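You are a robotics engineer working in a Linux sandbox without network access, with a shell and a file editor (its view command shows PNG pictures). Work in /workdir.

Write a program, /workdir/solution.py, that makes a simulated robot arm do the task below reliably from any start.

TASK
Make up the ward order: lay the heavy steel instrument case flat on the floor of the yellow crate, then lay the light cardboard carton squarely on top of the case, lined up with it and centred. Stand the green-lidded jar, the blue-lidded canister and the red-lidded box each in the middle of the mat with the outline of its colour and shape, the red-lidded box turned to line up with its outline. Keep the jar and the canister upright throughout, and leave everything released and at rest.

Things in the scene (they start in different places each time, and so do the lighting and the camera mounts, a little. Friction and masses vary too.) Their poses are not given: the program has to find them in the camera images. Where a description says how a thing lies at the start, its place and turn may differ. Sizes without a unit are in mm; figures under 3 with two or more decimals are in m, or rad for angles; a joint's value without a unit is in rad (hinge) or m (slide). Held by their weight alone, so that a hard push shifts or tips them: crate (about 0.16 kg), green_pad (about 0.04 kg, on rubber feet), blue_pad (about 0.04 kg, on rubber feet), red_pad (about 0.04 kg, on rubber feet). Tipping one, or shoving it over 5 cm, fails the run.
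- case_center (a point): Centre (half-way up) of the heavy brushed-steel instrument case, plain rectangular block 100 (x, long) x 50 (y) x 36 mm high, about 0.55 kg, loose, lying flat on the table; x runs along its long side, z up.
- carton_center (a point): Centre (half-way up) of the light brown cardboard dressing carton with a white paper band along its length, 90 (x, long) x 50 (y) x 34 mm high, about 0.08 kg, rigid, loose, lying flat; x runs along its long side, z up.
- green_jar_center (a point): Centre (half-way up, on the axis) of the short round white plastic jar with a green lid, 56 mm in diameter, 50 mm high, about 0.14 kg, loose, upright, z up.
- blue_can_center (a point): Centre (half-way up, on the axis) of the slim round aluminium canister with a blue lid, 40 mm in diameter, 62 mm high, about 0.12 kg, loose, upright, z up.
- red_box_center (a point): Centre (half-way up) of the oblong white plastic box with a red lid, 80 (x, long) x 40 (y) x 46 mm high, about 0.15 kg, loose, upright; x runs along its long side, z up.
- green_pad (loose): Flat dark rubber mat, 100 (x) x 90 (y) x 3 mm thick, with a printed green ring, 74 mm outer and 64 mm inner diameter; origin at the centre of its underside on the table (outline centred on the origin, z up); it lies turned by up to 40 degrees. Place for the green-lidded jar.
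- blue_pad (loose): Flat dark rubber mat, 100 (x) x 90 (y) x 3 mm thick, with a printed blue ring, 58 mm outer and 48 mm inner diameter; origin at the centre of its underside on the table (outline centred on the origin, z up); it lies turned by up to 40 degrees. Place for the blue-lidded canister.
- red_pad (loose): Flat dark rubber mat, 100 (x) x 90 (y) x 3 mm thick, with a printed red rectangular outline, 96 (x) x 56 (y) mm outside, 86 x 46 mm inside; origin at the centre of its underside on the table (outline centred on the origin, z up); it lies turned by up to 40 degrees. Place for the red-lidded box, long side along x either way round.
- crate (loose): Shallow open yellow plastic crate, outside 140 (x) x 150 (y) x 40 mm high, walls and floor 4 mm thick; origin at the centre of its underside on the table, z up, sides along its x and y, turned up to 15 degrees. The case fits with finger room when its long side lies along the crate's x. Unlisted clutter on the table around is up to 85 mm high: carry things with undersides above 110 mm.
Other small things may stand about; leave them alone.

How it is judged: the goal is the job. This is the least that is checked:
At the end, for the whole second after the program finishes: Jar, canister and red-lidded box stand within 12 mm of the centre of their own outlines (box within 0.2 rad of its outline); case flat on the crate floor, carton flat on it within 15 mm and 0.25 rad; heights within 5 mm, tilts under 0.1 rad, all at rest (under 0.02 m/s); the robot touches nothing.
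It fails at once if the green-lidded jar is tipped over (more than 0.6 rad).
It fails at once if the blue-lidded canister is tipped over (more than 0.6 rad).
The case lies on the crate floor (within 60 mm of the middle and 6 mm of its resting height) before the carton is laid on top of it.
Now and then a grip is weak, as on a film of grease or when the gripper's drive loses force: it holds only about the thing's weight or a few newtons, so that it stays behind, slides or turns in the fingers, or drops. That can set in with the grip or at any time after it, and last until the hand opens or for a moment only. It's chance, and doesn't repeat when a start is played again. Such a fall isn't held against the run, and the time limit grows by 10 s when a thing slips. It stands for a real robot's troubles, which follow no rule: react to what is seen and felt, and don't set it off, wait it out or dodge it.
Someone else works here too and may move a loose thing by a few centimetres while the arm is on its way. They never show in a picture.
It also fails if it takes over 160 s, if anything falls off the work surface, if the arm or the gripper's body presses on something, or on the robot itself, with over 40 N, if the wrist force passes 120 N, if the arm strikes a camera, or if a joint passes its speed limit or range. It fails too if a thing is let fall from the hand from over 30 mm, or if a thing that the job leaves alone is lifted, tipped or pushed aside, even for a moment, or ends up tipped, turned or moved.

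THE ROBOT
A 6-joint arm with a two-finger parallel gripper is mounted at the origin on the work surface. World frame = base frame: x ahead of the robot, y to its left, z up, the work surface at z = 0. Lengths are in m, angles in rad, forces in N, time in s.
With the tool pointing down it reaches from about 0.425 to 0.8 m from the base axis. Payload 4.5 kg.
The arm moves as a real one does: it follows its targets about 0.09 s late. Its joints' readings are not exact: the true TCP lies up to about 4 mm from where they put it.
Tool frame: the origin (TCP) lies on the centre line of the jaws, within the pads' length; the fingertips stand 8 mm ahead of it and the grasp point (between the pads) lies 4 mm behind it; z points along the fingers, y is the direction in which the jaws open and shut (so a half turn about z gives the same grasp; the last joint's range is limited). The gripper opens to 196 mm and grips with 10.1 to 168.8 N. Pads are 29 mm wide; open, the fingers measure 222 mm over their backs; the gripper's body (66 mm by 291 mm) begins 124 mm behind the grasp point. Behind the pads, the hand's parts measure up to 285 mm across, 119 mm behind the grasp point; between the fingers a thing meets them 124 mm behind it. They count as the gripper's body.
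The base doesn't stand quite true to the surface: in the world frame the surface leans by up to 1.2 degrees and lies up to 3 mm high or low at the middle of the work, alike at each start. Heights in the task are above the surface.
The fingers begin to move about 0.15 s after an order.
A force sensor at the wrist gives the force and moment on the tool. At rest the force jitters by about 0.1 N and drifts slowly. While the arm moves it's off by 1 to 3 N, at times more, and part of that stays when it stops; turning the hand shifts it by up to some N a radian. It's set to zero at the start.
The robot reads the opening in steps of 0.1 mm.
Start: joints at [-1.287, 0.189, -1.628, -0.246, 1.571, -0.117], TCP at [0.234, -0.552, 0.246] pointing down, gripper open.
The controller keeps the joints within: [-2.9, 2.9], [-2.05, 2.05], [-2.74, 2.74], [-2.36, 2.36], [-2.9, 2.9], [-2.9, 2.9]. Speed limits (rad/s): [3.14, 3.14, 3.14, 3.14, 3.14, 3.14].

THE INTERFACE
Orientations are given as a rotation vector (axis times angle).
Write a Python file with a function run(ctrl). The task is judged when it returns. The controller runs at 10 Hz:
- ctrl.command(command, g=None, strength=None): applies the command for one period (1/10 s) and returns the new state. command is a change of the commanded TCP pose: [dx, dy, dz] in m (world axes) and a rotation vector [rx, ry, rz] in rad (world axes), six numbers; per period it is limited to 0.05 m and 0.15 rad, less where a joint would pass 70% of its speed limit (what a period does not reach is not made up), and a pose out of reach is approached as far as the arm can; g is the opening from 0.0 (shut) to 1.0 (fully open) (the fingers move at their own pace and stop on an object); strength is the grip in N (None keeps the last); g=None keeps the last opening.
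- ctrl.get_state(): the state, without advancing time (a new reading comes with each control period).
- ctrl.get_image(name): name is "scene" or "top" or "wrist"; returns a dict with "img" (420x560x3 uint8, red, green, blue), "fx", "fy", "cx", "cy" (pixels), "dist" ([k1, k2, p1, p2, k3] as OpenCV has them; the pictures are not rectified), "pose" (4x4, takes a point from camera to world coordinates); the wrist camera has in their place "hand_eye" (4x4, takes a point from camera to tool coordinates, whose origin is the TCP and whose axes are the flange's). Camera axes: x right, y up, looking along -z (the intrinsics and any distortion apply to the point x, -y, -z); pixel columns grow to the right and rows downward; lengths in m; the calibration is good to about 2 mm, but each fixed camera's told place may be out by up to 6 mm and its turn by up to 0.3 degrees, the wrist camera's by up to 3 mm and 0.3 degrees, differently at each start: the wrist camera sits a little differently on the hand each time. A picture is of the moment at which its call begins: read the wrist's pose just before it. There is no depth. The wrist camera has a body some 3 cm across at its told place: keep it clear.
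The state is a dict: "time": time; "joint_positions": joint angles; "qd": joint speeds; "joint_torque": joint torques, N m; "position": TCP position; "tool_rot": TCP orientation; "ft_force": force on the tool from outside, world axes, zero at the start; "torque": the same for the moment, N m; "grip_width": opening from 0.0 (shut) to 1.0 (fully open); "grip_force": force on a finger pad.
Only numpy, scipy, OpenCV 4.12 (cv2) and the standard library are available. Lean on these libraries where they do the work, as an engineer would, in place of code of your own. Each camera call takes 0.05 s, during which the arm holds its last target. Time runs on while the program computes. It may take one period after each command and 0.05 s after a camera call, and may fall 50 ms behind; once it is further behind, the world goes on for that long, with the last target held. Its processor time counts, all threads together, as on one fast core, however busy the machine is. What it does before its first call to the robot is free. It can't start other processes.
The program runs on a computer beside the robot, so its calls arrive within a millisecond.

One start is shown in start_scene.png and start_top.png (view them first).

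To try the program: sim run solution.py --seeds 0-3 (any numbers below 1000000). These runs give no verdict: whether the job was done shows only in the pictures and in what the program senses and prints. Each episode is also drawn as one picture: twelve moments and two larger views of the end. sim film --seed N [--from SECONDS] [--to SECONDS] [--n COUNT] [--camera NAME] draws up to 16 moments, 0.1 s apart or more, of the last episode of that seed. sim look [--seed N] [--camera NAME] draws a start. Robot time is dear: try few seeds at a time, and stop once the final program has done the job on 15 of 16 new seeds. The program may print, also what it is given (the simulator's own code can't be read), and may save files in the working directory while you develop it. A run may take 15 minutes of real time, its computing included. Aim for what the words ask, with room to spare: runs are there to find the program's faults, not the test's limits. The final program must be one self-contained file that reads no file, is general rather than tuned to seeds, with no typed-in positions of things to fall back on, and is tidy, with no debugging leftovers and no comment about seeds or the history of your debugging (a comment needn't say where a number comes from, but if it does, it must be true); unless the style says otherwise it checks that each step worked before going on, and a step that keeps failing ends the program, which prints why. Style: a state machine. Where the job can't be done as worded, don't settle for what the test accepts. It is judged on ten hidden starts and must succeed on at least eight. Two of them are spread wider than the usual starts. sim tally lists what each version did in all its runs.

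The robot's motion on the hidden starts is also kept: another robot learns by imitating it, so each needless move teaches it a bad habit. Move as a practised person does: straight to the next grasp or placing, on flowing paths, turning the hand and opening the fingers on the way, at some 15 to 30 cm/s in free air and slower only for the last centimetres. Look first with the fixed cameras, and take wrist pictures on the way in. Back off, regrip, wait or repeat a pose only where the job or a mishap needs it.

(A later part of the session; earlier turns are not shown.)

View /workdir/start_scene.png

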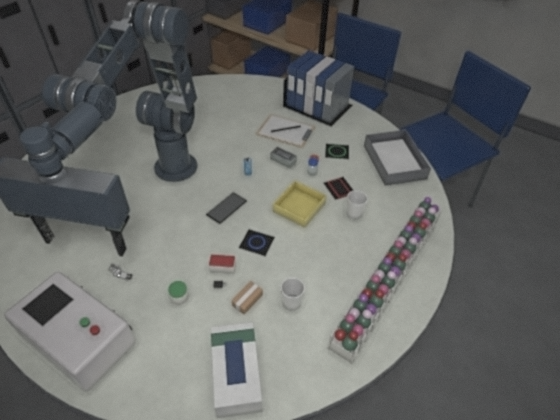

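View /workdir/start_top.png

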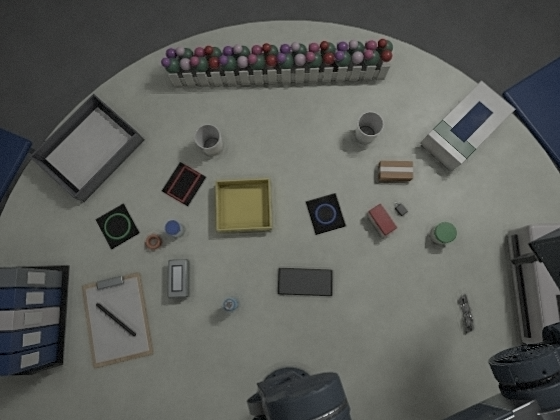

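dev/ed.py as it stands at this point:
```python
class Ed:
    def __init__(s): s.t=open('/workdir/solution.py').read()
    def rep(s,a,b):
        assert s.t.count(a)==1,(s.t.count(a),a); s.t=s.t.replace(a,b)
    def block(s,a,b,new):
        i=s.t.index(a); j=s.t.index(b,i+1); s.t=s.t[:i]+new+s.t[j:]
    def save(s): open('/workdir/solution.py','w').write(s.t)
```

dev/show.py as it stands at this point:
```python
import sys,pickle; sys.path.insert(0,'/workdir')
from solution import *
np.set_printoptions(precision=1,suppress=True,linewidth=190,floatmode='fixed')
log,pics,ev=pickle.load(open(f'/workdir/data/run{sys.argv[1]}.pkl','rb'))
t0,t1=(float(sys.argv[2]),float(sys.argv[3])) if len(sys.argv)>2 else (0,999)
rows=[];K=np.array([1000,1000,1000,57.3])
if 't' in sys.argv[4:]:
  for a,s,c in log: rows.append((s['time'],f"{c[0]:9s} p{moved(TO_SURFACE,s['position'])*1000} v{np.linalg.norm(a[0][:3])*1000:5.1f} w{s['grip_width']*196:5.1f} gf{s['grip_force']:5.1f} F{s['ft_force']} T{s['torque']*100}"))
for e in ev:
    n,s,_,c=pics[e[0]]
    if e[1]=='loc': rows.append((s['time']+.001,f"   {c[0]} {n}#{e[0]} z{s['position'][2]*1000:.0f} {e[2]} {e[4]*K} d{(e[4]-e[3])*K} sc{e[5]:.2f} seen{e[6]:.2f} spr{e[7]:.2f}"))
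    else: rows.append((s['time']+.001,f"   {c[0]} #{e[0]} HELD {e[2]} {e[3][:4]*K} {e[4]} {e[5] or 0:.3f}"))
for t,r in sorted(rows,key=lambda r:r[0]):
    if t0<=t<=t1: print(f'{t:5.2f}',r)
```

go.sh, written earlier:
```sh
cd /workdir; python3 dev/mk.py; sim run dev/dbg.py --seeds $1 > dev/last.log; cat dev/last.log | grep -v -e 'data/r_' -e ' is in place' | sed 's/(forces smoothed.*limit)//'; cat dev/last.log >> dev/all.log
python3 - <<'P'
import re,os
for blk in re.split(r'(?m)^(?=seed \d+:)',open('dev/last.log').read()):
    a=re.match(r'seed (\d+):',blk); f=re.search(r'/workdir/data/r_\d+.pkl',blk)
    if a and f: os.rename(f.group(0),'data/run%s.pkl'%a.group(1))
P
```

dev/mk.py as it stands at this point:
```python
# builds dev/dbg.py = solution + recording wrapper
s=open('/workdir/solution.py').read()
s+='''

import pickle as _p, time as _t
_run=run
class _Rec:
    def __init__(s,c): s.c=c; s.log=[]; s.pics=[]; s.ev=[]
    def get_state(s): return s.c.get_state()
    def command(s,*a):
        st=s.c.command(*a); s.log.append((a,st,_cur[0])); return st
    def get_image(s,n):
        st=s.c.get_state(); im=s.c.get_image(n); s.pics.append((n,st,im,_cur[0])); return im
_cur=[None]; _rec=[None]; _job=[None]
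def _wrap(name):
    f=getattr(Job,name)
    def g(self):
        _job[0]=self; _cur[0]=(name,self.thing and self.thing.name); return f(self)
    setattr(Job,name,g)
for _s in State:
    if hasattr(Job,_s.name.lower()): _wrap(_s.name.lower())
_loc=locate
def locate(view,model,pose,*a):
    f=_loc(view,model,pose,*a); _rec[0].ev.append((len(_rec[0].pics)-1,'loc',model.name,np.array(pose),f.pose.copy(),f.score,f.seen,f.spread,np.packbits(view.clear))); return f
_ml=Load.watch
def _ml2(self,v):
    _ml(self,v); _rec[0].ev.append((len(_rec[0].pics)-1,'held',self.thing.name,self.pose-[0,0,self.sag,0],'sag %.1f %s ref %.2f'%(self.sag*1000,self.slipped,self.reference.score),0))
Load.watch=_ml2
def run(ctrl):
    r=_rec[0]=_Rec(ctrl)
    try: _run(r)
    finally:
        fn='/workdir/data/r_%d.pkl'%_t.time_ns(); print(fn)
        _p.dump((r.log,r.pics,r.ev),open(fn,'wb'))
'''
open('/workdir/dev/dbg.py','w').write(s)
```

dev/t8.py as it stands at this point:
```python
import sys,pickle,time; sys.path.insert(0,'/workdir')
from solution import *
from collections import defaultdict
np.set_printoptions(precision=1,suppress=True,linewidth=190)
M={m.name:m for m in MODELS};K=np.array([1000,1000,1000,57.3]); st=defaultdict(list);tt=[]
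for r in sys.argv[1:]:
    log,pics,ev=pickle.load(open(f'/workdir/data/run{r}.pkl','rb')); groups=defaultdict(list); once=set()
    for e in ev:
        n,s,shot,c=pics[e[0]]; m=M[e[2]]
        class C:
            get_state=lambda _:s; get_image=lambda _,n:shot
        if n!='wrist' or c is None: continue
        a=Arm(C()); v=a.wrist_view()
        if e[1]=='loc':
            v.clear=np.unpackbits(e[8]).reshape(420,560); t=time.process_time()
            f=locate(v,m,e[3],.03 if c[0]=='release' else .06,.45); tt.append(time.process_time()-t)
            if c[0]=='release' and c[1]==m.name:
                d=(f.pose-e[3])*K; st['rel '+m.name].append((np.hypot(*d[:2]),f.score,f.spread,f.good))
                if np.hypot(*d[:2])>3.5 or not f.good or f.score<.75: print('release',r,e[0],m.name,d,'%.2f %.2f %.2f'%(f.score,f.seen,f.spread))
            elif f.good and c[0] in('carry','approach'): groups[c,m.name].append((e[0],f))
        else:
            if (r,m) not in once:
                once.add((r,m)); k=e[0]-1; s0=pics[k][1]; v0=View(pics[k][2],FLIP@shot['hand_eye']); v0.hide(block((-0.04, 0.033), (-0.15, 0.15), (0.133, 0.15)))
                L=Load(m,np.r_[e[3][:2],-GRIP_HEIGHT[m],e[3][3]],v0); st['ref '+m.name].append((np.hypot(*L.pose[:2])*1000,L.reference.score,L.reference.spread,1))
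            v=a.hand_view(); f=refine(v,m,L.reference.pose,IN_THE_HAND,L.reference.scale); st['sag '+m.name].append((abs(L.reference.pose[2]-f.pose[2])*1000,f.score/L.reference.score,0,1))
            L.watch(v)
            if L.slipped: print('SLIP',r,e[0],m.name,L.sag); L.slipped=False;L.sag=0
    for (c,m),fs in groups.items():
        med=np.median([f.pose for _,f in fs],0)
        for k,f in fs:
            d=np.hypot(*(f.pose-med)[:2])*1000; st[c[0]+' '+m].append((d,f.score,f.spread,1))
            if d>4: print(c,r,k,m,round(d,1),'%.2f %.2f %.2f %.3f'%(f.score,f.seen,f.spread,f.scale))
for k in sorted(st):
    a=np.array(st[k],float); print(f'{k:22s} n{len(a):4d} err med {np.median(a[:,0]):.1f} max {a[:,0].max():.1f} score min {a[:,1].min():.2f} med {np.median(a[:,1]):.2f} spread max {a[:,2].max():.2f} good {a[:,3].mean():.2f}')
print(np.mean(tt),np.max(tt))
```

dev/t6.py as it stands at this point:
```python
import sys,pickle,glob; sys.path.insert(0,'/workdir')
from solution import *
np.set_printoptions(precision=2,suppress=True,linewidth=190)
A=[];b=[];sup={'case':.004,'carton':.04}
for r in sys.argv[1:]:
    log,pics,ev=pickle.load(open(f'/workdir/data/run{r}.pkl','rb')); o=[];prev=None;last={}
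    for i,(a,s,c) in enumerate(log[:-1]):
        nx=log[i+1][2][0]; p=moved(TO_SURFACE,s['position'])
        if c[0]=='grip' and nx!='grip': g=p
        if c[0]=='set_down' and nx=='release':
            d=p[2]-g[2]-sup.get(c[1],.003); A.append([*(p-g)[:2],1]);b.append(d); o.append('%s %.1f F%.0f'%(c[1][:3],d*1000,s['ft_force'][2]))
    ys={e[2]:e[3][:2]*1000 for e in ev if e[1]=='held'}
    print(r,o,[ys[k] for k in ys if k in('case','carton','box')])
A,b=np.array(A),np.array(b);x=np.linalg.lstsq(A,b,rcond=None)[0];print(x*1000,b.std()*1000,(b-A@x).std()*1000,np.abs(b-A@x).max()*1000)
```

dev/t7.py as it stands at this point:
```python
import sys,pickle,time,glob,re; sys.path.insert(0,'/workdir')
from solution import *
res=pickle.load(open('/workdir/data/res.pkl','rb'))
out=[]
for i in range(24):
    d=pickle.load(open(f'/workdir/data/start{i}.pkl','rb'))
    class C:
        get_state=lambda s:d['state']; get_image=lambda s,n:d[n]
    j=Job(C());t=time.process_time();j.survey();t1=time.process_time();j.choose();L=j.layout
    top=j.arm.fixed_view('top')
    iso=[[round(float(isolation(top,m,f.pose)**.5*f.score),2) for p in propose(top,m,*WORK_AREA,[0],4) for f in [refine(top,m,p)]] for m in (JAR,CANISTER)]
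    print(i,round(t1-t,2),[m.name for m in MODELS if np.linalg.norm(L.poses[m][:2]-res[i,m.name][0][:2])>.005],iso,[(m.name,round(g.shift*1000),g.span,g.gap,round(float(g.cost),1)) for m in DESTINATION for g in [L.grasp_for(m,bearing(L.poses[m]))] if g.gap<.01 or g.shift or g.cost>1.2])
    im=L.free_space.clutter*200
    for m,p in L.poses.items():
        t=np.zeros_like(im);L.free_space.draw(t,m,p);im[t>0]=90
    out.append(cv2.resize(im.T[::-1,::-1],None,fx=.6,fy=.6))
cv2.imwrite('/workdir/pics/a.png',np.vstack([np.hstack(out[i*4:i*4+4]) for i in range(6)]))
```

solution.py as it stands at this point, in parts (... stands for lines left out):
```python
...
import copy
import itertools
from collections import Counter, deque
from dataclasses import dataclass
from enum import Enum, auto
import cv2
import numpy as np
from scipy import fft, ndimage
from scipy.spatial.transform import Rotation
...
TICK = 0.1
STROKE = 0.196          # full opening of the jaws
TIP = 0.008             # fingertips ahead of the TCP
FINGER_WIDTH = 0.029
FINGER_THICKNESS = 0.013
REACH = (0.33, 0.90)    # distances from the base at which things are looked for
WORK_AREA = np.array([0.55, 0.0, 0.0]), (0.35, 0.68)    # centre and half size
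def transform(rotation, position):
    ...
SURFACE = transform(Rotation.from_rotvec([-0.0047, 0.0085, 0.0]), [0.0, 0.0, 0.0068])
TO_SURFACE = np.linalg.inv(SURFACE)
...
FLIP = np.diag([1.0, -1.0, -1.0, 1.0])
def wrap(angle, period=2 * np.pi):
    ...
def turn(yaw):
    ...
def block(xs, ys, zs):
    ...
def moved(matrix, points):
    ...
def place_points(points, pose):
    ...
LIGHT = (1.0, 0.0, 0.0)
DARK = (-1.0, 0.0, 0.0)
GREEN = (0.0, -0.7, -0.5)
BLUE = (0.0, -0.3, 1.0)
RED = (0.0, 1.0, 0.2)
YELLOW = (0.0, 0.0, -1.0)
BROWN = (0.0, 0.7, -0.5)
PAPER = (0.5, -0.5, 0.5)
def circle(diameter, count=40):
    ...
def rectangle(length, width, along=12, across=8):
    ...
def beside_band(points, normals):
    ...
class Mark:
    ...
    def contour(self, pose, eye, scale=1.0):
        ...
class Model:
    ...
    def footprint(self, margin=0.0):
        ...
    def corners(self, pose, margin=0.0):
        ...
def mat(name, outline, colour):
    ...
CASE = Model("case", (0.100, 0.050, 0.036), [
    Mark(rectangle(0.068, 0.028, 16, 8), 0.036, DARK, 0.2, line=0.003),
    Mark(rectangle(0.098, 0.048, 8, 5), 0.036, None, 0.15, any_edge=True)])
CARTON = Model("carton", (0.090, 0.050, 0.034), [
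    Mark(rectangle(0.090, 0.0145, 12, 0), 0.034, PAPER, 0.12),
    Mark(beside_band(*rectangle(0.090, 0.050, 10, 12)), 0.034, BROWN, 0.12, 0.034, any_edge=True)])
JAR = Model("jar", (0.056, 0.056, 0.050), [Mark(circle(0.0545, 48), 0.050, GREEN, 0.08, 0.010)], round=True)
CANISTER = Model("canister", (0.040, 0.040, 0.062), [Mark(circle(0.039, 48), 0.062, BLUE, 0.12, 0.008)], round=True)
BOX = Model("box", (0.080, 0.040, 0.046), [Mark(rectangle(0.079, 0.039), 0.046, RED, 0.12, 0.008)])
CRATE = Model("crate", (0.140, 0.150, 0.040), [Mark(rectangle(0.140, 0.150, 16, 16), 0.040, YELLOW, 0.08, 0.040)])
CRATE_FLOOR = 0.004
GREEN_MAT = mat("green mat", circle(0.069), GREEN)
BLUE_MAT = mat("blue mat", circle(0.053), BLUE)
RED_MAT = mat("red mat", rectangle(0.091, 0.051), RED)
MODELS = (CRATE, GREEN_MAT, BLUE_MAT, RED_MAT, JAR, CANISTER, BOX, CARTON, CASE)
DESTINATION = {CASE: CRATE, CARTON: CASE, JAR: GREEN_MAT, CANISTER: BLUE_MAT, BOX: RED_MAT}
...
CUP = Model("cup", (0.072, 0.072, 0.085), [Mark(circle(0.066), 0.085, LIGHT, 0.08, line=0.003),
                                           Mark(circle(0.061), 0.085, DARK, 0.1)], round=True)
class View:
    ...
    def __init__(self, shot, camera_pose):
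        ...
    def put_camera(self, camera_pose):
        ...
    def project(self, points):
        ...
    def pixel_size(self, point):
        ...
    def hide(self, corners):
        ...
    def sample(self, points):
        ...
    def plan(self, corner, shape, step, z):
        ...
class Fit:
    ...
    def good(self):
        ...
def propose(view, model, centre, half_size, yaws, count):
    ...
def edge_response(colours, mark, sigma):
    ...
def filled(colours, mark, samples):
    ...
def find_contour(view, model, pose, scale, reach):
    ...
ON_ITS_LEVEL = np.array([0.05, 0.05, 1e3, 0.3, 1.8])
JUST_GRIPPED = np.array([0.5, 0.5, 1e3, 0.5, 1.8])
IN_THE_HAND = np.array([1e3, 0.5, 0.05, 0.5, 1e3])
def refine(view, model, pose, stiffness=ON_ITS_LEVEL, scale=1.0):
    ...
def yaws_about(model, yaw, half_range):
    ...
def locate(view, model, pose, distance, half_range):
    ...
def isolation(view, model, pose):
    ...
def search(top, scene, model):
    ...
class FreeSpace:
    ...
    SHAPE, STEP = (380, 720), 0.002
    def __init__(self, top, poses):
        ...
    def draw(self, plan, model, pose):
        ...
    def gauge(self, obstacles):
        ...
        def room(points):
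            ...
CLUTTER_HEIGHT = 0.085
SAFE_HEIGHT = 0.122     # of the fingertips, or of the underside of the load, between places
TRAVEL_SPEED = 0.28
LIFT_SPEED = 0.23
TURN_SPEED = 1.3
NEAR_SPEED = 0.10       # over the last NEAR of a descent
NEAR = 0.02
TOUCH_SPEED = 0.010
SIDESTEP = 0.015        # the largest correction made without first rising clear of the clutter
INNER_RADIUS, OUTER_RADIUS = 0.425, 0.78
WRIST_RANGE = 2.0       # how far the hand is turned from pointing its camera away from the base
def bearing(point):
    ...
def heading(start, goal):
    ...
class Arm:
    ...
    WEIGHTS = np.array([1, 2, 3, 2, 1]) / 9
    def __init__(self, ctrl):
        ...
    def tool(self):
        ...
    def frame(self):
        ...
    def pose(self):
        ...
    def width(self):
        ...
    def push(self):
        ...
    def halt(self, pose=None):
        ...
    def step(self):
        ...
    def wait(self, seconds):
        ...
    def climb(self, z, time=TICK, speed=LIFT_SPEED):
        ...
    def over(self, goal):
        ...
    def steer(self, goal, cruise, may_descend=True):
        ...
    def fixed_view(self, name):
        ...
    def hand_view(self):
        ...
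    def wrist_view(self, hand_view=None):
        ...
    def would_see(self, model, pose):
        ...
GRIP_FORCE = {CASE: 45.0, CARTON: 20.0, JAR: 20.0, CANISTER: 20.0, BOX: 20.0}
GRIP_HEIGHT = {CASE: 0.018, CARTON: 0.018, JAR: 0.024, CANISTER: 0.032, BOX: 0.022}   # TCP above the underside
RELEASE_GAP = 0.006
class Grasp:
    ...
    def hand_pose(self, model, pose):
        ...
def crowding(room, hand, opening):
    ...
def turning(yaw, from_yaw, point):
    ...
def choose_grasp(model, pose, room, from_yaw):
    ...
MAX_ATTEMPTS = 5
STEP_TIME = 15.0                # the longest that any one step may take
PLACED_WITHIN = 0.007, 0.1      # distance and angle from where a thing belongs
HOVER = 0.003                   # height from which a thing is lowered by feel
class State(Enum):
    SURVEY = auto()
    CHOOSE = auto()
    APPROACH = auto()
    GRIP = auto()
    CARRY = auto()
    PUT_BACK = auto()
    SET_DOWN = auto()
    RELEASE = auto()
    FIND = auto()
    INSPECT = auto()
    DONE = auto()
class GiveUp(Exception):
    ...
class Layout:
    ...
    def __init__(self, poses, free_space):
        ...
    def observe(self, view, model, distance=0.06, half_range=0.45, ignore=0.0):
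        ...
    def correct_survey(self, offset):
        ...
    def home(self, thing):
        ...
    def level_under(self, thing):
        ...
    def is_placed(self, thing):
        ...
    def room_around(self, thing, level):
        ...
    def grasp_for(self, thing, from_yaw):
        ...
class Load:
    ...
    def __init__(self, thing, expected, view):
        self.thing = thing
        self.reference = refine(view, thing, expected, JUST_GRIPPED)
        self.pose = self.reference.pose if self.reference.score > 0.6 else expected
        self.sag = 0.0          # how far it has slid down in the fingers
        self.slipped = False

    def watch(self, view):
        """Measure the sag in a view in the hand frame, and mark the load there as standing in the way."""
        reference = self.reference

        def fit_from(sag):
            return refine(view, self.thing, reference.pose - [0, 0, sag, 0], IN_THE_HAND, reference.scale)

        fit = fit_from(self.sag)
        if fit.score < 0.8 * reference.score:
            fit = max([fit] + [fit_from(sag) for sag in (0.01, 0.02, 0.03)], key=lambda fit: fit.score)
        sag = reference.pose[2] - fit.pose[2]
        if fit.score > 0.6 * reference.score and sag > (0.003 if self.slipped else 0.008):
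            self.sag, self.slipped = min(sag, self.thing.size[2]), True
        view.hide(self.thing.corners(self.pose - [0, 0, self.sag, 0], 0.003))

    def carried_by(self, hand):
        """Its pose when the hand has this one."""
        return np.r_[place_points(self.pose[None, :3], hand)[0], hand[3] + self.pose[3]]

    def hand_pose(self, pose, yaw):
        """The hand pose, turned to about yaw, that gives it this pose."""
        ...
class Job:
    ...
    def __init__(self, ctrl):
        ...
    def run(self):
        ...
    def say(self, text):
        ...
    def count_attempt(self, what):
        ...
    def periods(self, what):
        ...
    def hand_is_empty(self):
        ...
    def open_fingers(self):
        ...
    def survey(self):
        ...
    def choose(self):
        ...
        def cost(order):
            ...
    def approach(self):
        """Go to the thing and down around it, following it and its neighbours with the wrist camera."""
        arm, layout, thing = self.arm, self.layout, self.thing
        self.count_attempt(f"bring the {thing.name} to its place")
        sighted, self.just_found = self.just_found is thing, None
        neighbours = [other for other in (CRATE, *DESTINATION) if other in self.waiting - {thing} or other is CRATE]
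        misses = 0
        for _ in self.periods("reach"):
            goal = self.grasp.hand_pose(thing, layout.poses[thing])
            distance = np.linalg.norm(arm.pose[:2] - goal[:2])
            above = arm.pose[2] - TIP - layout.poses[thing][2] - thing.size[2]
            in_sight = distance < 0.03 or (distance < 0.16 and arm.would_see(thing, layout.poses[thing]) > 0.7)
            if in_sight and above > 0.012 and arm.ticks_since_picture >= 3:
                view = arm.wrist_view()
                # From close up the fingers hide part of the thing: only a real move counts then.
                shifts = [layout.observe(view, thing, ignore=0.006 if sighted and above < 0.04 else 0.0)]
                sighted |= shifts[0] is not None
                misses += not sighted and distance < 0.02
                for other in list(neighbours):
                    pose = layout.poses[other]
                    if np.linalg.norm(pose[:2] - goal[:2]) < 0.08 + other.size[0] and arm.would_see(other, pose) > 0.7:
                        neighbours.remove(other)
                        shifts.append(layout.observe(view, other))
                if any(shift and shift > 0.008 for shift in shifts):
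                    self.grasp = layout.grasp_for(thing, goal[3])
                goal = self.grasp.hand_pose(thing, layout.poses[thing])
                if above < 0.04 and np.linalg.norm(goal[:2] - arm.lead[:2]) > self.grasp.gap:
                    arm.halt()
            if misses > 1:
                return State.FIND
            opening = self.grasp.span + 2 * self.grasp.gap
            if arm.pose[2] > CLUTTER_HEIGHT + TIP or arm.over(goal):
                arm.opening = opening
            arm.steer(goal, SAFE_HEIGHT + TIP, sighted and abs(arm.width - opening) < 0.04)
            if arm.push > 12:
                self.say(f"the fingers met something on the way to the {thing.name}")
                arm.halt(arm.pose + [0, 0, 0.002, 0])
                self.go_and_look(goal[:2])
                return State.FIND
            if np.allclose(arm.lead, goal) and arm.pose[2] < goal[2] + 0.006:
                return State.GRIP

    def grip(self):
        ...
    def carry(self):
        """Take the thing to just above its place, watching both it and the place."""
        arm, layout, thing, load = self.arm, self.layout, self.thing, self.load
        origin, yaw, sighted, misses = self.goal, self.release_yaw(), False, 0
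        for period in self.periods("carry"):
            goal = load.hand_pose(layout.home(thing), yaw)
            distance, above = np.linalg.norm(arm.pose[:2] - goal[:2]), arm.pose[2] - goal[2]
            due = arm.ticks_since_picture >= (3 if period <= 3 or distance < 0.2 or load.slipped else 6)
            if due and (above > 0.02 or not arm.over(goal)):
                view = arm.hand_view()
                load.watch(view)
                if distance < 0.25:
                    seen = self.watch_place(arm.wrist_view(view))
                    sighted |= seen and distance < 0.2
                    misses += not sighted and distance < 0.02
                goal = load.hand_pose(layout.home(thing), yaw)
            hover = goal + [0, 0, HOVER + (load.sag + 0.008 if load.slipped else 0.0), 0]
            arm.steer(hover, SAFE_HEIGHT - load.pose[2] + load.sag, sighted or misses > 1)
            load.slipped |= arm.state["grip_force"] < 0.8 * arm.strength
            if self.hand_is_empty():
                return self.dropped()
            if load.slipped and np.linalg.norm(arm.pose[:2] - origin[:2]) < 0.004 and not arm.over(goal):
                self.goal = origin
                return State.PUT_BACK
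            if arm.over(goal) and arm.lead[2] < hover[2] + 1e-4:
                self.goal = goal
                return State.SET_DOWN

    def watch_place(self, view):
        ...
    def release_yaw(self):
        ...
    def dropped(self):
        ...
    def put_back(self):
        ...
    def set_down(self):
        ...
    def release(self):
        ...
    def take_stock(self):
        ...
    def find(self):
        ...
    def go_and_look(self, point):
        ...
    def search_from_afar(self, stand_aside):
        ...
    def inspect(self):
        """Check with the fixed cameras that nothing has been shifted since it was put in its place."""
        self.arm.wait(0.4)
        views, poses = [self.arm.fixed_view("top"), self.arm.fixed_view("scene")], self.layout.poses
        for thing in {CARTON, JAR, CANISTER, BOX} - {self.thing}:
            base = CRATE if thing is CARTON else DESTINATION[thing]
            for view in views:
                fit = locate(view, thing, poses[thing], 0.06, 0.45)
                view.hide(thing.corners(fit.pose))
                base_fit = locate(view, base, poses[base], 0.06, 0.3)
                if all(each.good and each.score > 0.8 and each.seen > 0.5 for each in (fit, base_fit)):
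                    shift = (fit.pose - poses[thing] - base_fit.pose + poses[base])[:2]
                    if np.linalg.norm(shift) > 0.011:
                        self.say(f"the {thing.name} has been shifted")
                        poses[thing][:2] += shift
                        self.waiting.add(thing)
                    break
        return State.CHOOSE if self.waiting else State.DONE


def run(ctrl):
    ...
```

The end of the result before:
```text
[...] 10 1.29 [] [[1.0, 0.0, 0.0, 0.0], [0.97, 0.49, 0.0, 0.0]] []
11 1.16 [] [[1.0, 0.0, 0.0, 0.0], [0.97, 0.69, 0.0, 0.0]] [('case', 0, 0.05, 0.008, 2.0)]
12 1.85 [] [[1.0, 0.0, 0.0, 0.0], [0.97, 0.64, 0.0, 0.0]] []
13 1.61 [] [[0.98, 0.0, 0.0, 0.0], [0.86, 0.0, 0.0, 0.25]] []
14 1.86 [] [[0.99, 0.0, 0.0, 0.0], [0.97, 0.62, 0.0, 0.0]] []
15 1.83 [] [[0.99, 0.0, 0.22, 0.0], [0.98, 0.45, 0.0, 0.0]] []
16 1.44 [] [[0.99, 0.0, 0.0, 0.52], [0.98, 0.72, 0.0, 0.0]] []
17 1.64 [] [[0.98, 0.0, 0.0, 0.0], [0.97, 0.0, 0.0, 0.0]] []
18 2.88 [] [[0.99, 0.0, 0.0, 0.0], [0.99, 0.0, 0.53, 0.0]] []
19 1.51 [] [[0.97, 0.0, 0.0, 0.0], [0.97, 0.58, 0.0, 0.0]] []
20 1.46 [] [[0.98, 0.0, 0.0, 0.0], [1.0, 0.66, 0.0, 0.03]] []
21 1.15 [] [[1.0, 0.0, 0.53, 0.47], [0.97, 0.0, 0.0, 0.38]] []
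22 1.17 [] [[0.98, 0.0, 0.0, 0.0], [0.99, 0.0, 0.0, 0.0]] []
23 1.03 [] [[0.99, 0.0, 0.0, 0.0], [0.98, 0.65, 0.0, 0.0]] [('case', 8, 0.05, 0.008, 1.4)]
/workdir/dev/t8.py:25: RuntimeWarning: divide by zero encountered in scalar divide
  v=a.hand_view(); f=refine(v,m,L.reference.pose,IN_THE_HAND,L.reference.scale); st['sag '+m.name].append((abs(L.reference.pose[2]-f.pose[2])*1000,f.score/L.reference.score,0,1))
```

```bash
cd /workdir; python3 - <<'E'
import sys; sys.path.insert(0,'dev')
from ed import Ed
e=Ed()
e.block('    def watch(self, view):','    def carried_by','''    def watch(self, view, lifted):
        """Follow the sag in a view in the hand frame, and mark the load there as standing in the way."""
        reference = self.reference

        def fit_from(sag):
            return refine(view, self.thing, reference.pose - [0, 0, sag, 0], IN_THE_HAND, reference.scale)

        if reference.score > 0.6:
            fit = fit_from(self.sag)
            if fit.score < 0.8 * reference.score:
                fit = max([fit] + [fit_from(sag) for sag in (0.01, 0.02, 0.03)], key=lambda fit: fit.score)
            sag = reference.pose[2] - fit.pose[2]
            possible = min(lifted + 0.004, self.thing.size[2])
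            if fit.score > 0.7 * reference.score and (0.003 if self.slipped else 0.008) < sag < possible:
                self.sag, self.slipped = sag, True
        view.hide(self.thing.corners(self.pose - [0, 0, self.sag, 0], 0.003))

''')
e.rep('load.watch(view)','load.watch(view, arm.pose[2] - origin[2])')
e.rep('''                sighted |= shifts[0] is not None
''','''                sighted |= shifts[0] is not None
                if sighted and layout.is_placed(thing):
                    return self.take_stock()
''')
e.rep('''                view.hide(thing.corners(fit.pose))
                base_fit = locate(view, base, poses[base], 0.06, 0.3)
                if all(each.good and each.score > 0.8 and each.seen > 0.5 for each in (fit, base_fit)):
''','''                if fit.score < 0.8 or fit.seen < 0.7:
                    continue
                view.hide(thing.corners(fit.pose))
                base_fit = locate(view, base, poses[base], 0.06, 0.3)
                if base_fit.good and base_fit.score > 0.8:
''')
e.rep("for thing in {CARTON, JAR, CANISTER, BOX} - {self.thing}:","for thing in (other for other in DESTINATION if other not in (CASE, self.thing)):")
e.save()
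s=open('dev/mk.py').read().replace('def _ml2(self,v):','def _ml2(self,v,l):').replace('_ml(self,v);','_ml(self,v,l);')
open('dev/mk.py','w').write(s)
s=open('dev/t8.py').read().replace('L.watch(v)','L.watch(v,1)').replace('abs(L.reference.pose[2]-f.pose[2])','(L.reference.pose[2]-f.pose[2])');open('dev/t8.py','w').write(s)
E
python3 dev/t8.py $(seq 5 16) 18 | grep -e sag -e ref -e SLIP; bash dev/go.sh 14,17,19-24 | grep -v drawn; for i in 14 17 19 20 21 22 23 24; do python3 dev/show.py $i | grep inspect | cut -c1-140; echo; done
```

```text
SLIP 5 19 canister 0.012813007044197855
ref box                n  13 err med 1.3 max 2.9 score min 0.84 med 0.94 spread max 0.52 good 1.00
ref canister           n  13 err med 1.3 max 2.9 score min 0.58 med 0.79 spread max 0.52 good 1.00
ref carton             n  13 err med 1.0 max 4.3 score min 0.88 med 0.92 spread max 0.52 good 1.00
ref case               n  13 err med 1.1 max 2.9 score min 0.79 med 0.91 spread max 0.41 good 1.00
ref jar                n  13 err med 1.1 max 2.6 score min 0.77 med 0.89 spread max 0.48 good 1.00
sag box                n  95 err med -0.6 max 3.0 score min 0.81 med 0.99 spread max 0.00 good 1.00
sag canister           n  95 err med -0.1 max 12.8 score min 0.71 med 0.99 spread max 0.00 good 1.00
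sag carton             n  73 err med 0.5 max 2.1 score min 0.80 med 1.00 spread max 0.00 good 1.00
sag case               n  79 err med 1.2 max 3.6 score min 0.90 med 1.00 spread max 0.00 good 1.00
sag jar                n  87 err med -1.1 max 7.2 score min 0.73 med 0.95 spread max 0.00 good 1.00
seed 14: ran (37.47 s, 0.87 s of it while the program computed)
  peaks : {'wrist_N': 9.82, 'joint_speed': 0.49}
  printed:
     36.0 s  the order is made up
seed 17: ran (39.25 s, 1.1 s of it while the program computed)
  peaks : {'wrist_N': 20.15, 'joint_speed': 0.51}
  printed:
     32.3 s  the grip on the carton is weak
     37.9 s  the order is made up
seed 19: ran (39.29 s, 1.44 s of it while the program computed)
  peaks : {'wrist_N': 10.2, 'joint_speed': 0.54}
  printed:
     37.8 s  the order is made up
seed 20: ran (41.7 s, 0.75 s of it while the program computed)
  peaks : {'wrist_N': 30.79, 'joint_speed': 0.52}; upsets: ['green_jar was moved 26 mm at 6.9 s']
  printed:
      3.5 s  the grip on the box is weak
     35.2 s  the grip on the canister is weak
     40.1 s  the order is made up
seed 21: ran (36.87 s, 0.77 s of it while the program computed)
  peaks : {'wrist_N': 9.66, 'joint_speed': 0.31}
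  printed:
     35.4 s  the order is made up
seed 22: ran (36.63 s, 0.68 s of it while the program computed)
  peaks : {'wrist_N': 14.63, 'joint_speed': 0.49}
  printed:
      3.5 s  the grip on the jar is weak
     35.2 s  the order is made up
seed 23: ran (38.42 s, 0.62 s of it while the program computed)
  peaks : {'wrist_N': 13.28, 'joint_speed': 0.45}; upsets: ['green_jar was moved 27 mm at 6.2 s']
  printed:
     37.0 s  the order is made up
seed 24: ran (35.08 s, 0.57 s of it while the program computed)
  peaks : {'wrist_N': 17.65, 'joint_speed': 0.32}; upsets: ['green_jar was moved 35 mm at 1.9 s']
  printed:
     33.7 s  the order is made up
8 run
36.02    inspect scene#67 z145 jar [475.0 252.5   3.0  -0.0] d[-2.7 10.5 -0.0 -0.0] sc0.91 seen1.00 spr0.23
36.02    inspect scene#67 z145 green mat [474.9 250.8  -0.0  29.9] d[-3.1  8.9 -0.0  1.0] sc1.00 seen0.38 spr0.28
36.02    inspect scene#67 z145 canister [ 461.2 -215.4    3.0   -0.0] d[58.5 18.3 -0.0  0.0] sc0.09 seen1.00 spr0.79
36.02    inspect scene#67 z145 canister [ 402.8 -226.7    3.0   -0.0] d[ 0.1  7.0 -0.0  0.0] sc1.00 seen1.00 spr0.20
36.02    inspect scene#67 z145 blue mat [ 401.7 -223.5   -0.0   20.3] d[-1.1  8.6 -0.0  1.1] sc1.00 seen0.35 spr0.32
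36.02    inspect scene#67 z145 box [492.3 480.2   3.0 -11.8] d[-4.2  8.4  0.0  1.6] sc1.00 seen1.00 spr0.25
36.02    inspect scene#67 z145 red mat [490.9 480.9  -0.0 -12.3] d[-5.4  9.8 -0.0  1.1] sc0.95 seen0.26 spr0.42

37.90    inspect scene#66 z145 jar [ 424.0 -171.6    3.0   -0.0] d[-3.9  8.2 -0.0 -0.0] sc0.88 seen1.00 spr0.23
37.90    inspect scene#66 z145 green mat [ 424.7 -172.9   -0.0    9.7] d[-5.5  9.8 -0.0  1.1] sc1.00 seen0.40 spr0.28
37.90    inspect scene#66 z145 canister [386.6 312.3   3.0   0.0] d[-8.7  8.6 -0.0 -0.0] sc0.93 seen1.00 spr0.22
37.90    inspect scene#66 z145 blue mat [386.7 312.1  -0.0 -39.2] d[-9.2  8.5 -0.0  1.0] sc1.00 seen0.40 spr0.28
37.90    inspect scene#66 z145 box [443.4 128.9   3.0  -1.2] d[-21.9   6.3   0.0  -5.9] sc0.37 seen1.00 spr0.67
37.90    inspect scene#66 z145 box [466.4 122.6   3.0   4.5] d[ 1.0  0.0 -0.0 -0.2] sc0.97 seen0.93 spr0.26
37.90    inspect scene#66 z145 red mat [466.2 126.8  -0.0   5.7] d[-0.4  5.2 -0.0  2.0] sc1.00 seen0.18 spr0.51

37.84    inspect scene#66 z135 carton [479.9 102.1  40.0 -12.3] d[1.7 5.4 0.0 1.7] sc0.85 seen1.00 spr0.31
37.84    inspect scene#66 z135 crate [485.4 102.9  -0.0 -12.5] d[6.9 4.5 0.0 1.2] sc1.00 seen1.00 spr0.18
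37.84    inspect scene#66 z135 canister [432.3 497.7   3.0  50.0] d[ 2.0  4.3 -0.0  0.0] sc0.99 seen1.00 spr0.21
37.84    inspect scene#66 z135 blue mat [431.9 499.2  -0.0 -30.9] d[ 1.6  5.2 -0.0  1.4] sc1.00 seen0.40 spr0.28
37.84    inspect scene#66 z135 box [ 426.5 -135.2    3.0   14.7] d[11.6  4.8  0.0  0.7] sc0.90 seen1.00 spr0.28
37.84    inspect scene#66 z135 red mat [ 423.2 -134.3   -0.0   14.0] d[ 8.0  6.1 -0.0  0.9] sc0.99 seen0.39 spr0.31

40.19    inspect scene#66 z135 carton [ 529.8 -111.8   40.0    0.8] d[ 0.5 -1.0  0.0  1.3] sc0.87 seen1.00 spr0.28
40.19    inspect scene#66 z135 crate [ 534.1 -111.8    0.0    0.6] d[ 3.7 -1.5  0.0  0.8] sc1.00 seen1.00 spr0.18
40.19    inspect scene#66 z135 jar [ 430.7 -415.9    3.0    0.0] d[ 4.2 -5.4 -0.0  0.0] sc0.92 seen1.00 spr0.22
40.19    inspect scene#66 z135 green mat [ 431.6 -414.8    0.0  -16.1] d[ 3.7 -4.3 -0.0  0.9] sc1.00 seen0.25 spr0.50
40.19    inspect scene#66 z135 box [312.4 299.3   3.0  16.6] d[-1.3 -0.9 -0.0  1.3] sc0.94 seen1.00 spr0.27
40.19    inspect scene#66 z135 red mat [311.3 297.8  -0.0  16.6] d[-2.5 -1.7 -0.0  1.0] sc1.00 seen0.33 spr0.36

35.45    inspect scene#61 z144 jar [ 605.2 -279.4    3.0    0.0] d[ 7.1  7.8 -0.0  0.0] sc0.97 seen0.71 spr0.34
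35.45    inspect scene#61 z144 green mat [ 605.0 -277.9   -0.0    8.4] d[ 6.6  8.9 -0.0  0.7] sc1.00 seen0.26 spr0.50
35.45    inspect scene#61 z144 canister [519.6 480.6   3.0   0.0] d[ 3.3 12.2 -0.0 -0.0] sc0.99 seen1.00 spr0.21
35.45    inspect scene#61 z144 blue mat [520.4 481.0  -0.0 -25.5] d[ 3.5 12.7 -0.0  0.4] sc1.00 seen0.39 spr0.29
35.45    inspect scene#61 z144 box [463.6 158.6   3.0 170.6] d[ 5.9 10.4 -0.0  0.7] sc0.98 seen1.00 spr0.25
35.45    inspect scene#61 z144 red mat [462.0 158.0  -0.0  -9.7] d[ 4.1 10.5 -0.0  0.6] sc0.96 seen0.33 spr0.38

35.28    inspect scene#60 z134 carton [446.8 -75.3  40.0   3.8] d[ 0.1  1.3 -0.0  0.4] sc0.95 seen1.00 spr0.25
35.28    inspect scene#60 z134 crate [446.9 -75.7  -0.0   4.3] d[2.3 1.4 0.0 0.6] sc0.98 seen1.00 spr0.18
35.28    inspect scene#60 z134 jar [ 304.5 -356.1    3.0    0.0] d[-2.3 -0.1 -0.0 -0.0] sc0.90 seen1.00 spr0.22
35.28    inspect scene#60 z134 green mat [ 307.7 -357.0   -0.0    2.4] d[ 1.1 -1.4 -0.0  1.3] sc0.74 seen0.39 spr0.39
35.28    inspect scene#60 z134 jar [ 306.8 -356.0    3.0    0.0] d[0.0 0.0 0.0 0.0] sc0.00 seen0.00 sprinf
35.28    inspect scene#60 z134 canister [560.2 337.1   3.0   0.0] d[-0.1  2.4 -0.0 -0.0] sc0.93 seen1.00 spr0.22
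35.28    inspect scene#60 z134 blue mat [559.2 338.2  -0.0  -7.2] d[-0.9  2.5 -0.0  0.7] sc1.00 seen0.40 spr0.28

37.07    inspect scene#67 z145 jar [595.4 149.0   3.0   0.0] d[ 3.0  0.3 -0.0 -0.0] sc0.92 seen1.00 spr0.22
37.07    inspect scene#67 z145 green mat [594.4 149.0   0.0 -14.8] d[ 1.9  0.2 -0.0  0.9] sc1.00 seen0.35 spr0.30
37.07    inspect scene#67 z145 canister [406.1 303.6   3.0  40.0] d[ 2.0  0.8 -0.0  0.0] sc0.96 seen1.00 spr0.21
37.07    inspect scene#67 z145 blue mat [405.6 304.3  -0.0  16.7] d[ 1.8  0.3 -0.0  0.7] sc1.00 seen0.42 spr0.27
37.07    inspect scene#67 z145 box [ 484.9 -354.4    3.0   39.5] d[-1.7 -2.5  0.0  0.3] sc0.84 seen1.00 spr0.37
37.07    inspect scene#67 z145 red mat [ 485.7 -353.7    0.0   39.7] d[ 0.2 -2.3 -0.0  1.0] sc1.00 seen0.21 spr0.45

33.73    inspect scene#59 z130 carton [634.8  78.5  40.0   0.1] d[-0.2 10.1 -0.0  0.6] sc0.95 seen1.00 spr0.25
33.73    inspect scene#59 z130 crate [630.4  78.3  -0.0   0.6] d[-5.1  9.6 -0.0  1.3] sc0.98 seen0.91 spr0.20
33.73    inspect scene#59 z130 jar [408.5 177.1   3.0   0.0] d[-7.0  8.5 -0.0  0.0] sc0.79 seen1.00 spr0.26
33.73    inspect scene#59 z130 jar [412.8 161.9   3.0   0.0] d[-2.8 -6.8 -0.0 -0.0] sc0.96 seen1.00 spr0.21
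33.73    inspect scene#59 z130 green mat [410.7 163.2  -0.0 -33.1] d[-4.9 -5.2 -0.0  1.4] sc0.99 seen0.28 spr0.37
33.73    inspect scene#59 z130 canister [ 341.5 -286.2    3.0   -0.0] d[-5.3  7.8 -0.0 -0.0] sc0.97 seen1.00 spr0.21
33.73    inspect scene#59 z130 blue mat [ 341.9 -286.4   -0.0    8.0] d[-5.0  7.9 -0.0  0.9] sc1.00 seen0.42 spr0.27
```

```bash
cd /workdir; ls -t pics | head -9; cat > dev/plot.py <<'E'
import sys,pickle; sys.path.insert(0,'/workdir')
from solution import *
out=[]
col={'approach':(200,100,0),'carry':(0,0,220),'set_down':(0,160,220),'release':(0,150,0),'grip':(0,0,0)}
for r in sys.argv[1:]:
    log,pics,ev=pickle.load(open(f'/workdir/data/run{r}.pkl','rb'))
    im=np.full((360,1800,3),255,np.uint8)
    t=np.array([s['time'] for _,s,_ in log]);P=np.array([s['position'] for _,s,_ in log]);v=np.r_[0,np.linalg.norm(np.diff(P,axis=0),axis=1)/np.diff(t)]
    yaw=np.unwrap([bearing(Rotation.from_rotvec(s['tool_rot']).as_matrix()[:2,0]) for _,s,_ in log])
    for i in range(1,len(t)):
        c=col.get(log[i][2][0],(255,0,255))
        L=lambda f,c=c:cv2.line(im,tuple(map(int,f(i-1))),tuple(map(int,f(i))),c,1,cv2.LINE_AA)
        L(lambda k:(280-P[k,1]*480,430-P[k,0]*520)); L(lambda k:(580+t[k]*28,120-P[k,2]*480)); L(lambda k:(580+t[k]*28,250-v[k]*400)); L(lambda k:(580+t[k]*28,305-yaw[k]*22))
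    cv2.putText(im,r,(5,20),0,.6,(0,0,0)); out.append(im); print(r,len(pics),'pics; yaw travel',np.abs(np.diff(yaw)).sum().round(1),'q6',np.abs([s['joint_positions'][5] for _,s,_ in log]).max().round(2))
cv2.imwrite('/workdir/pics/a.png',np.vstack(out))
E
python3 dev/plot.py 20 21 23 24; cat > dev/ends.py <<'E'
import sys,glob,os,cv2,numpy as np
out=[]
for r in sys.argv[1:]:
    f=max(glob.glob(f'/workdir/pics/film_*_{r}.png'),key=os.path.getmtime); im=cv2.imread(f)[675:]
    o=np.hstack([im[40:330,150:400],im[60:350,660:1160]]); cv2.putText(o,r,(5,20),0,.7,(0,255,255),2); out.append(cv2.resize(o,None,fx=1.25,fy=1.25,interpolation=cv2.INTER_CUBIC))
if len(out)%2: out.append(out[0]*0)
cv2.imwrite('/workdir/pics/b.png',np.vstack([np.hstack(out[i:i+2]) for i in range(0,len(out),2)]))
E
python3 dev/ends.py 14 17 19 20 21 22 23 24
```

View /workdir/pics/a.png

View /workdir/pics/b.png

```text
film_51_24.png
film_51_23.png
film_51_22.png
film_51_21.png
film_51_20.png
film_51_19.png
film_51_17.png
film_51_14.png
a.png
20 67 pics; yaw travel 6.6 q6 1.48
21 62 pics; yaw travel 6.3 q6 1.14
23 68 pics; yaw travel 7.3 q6 1.73
24 60 pics; yaw travel 2.6 q6 1.12
```

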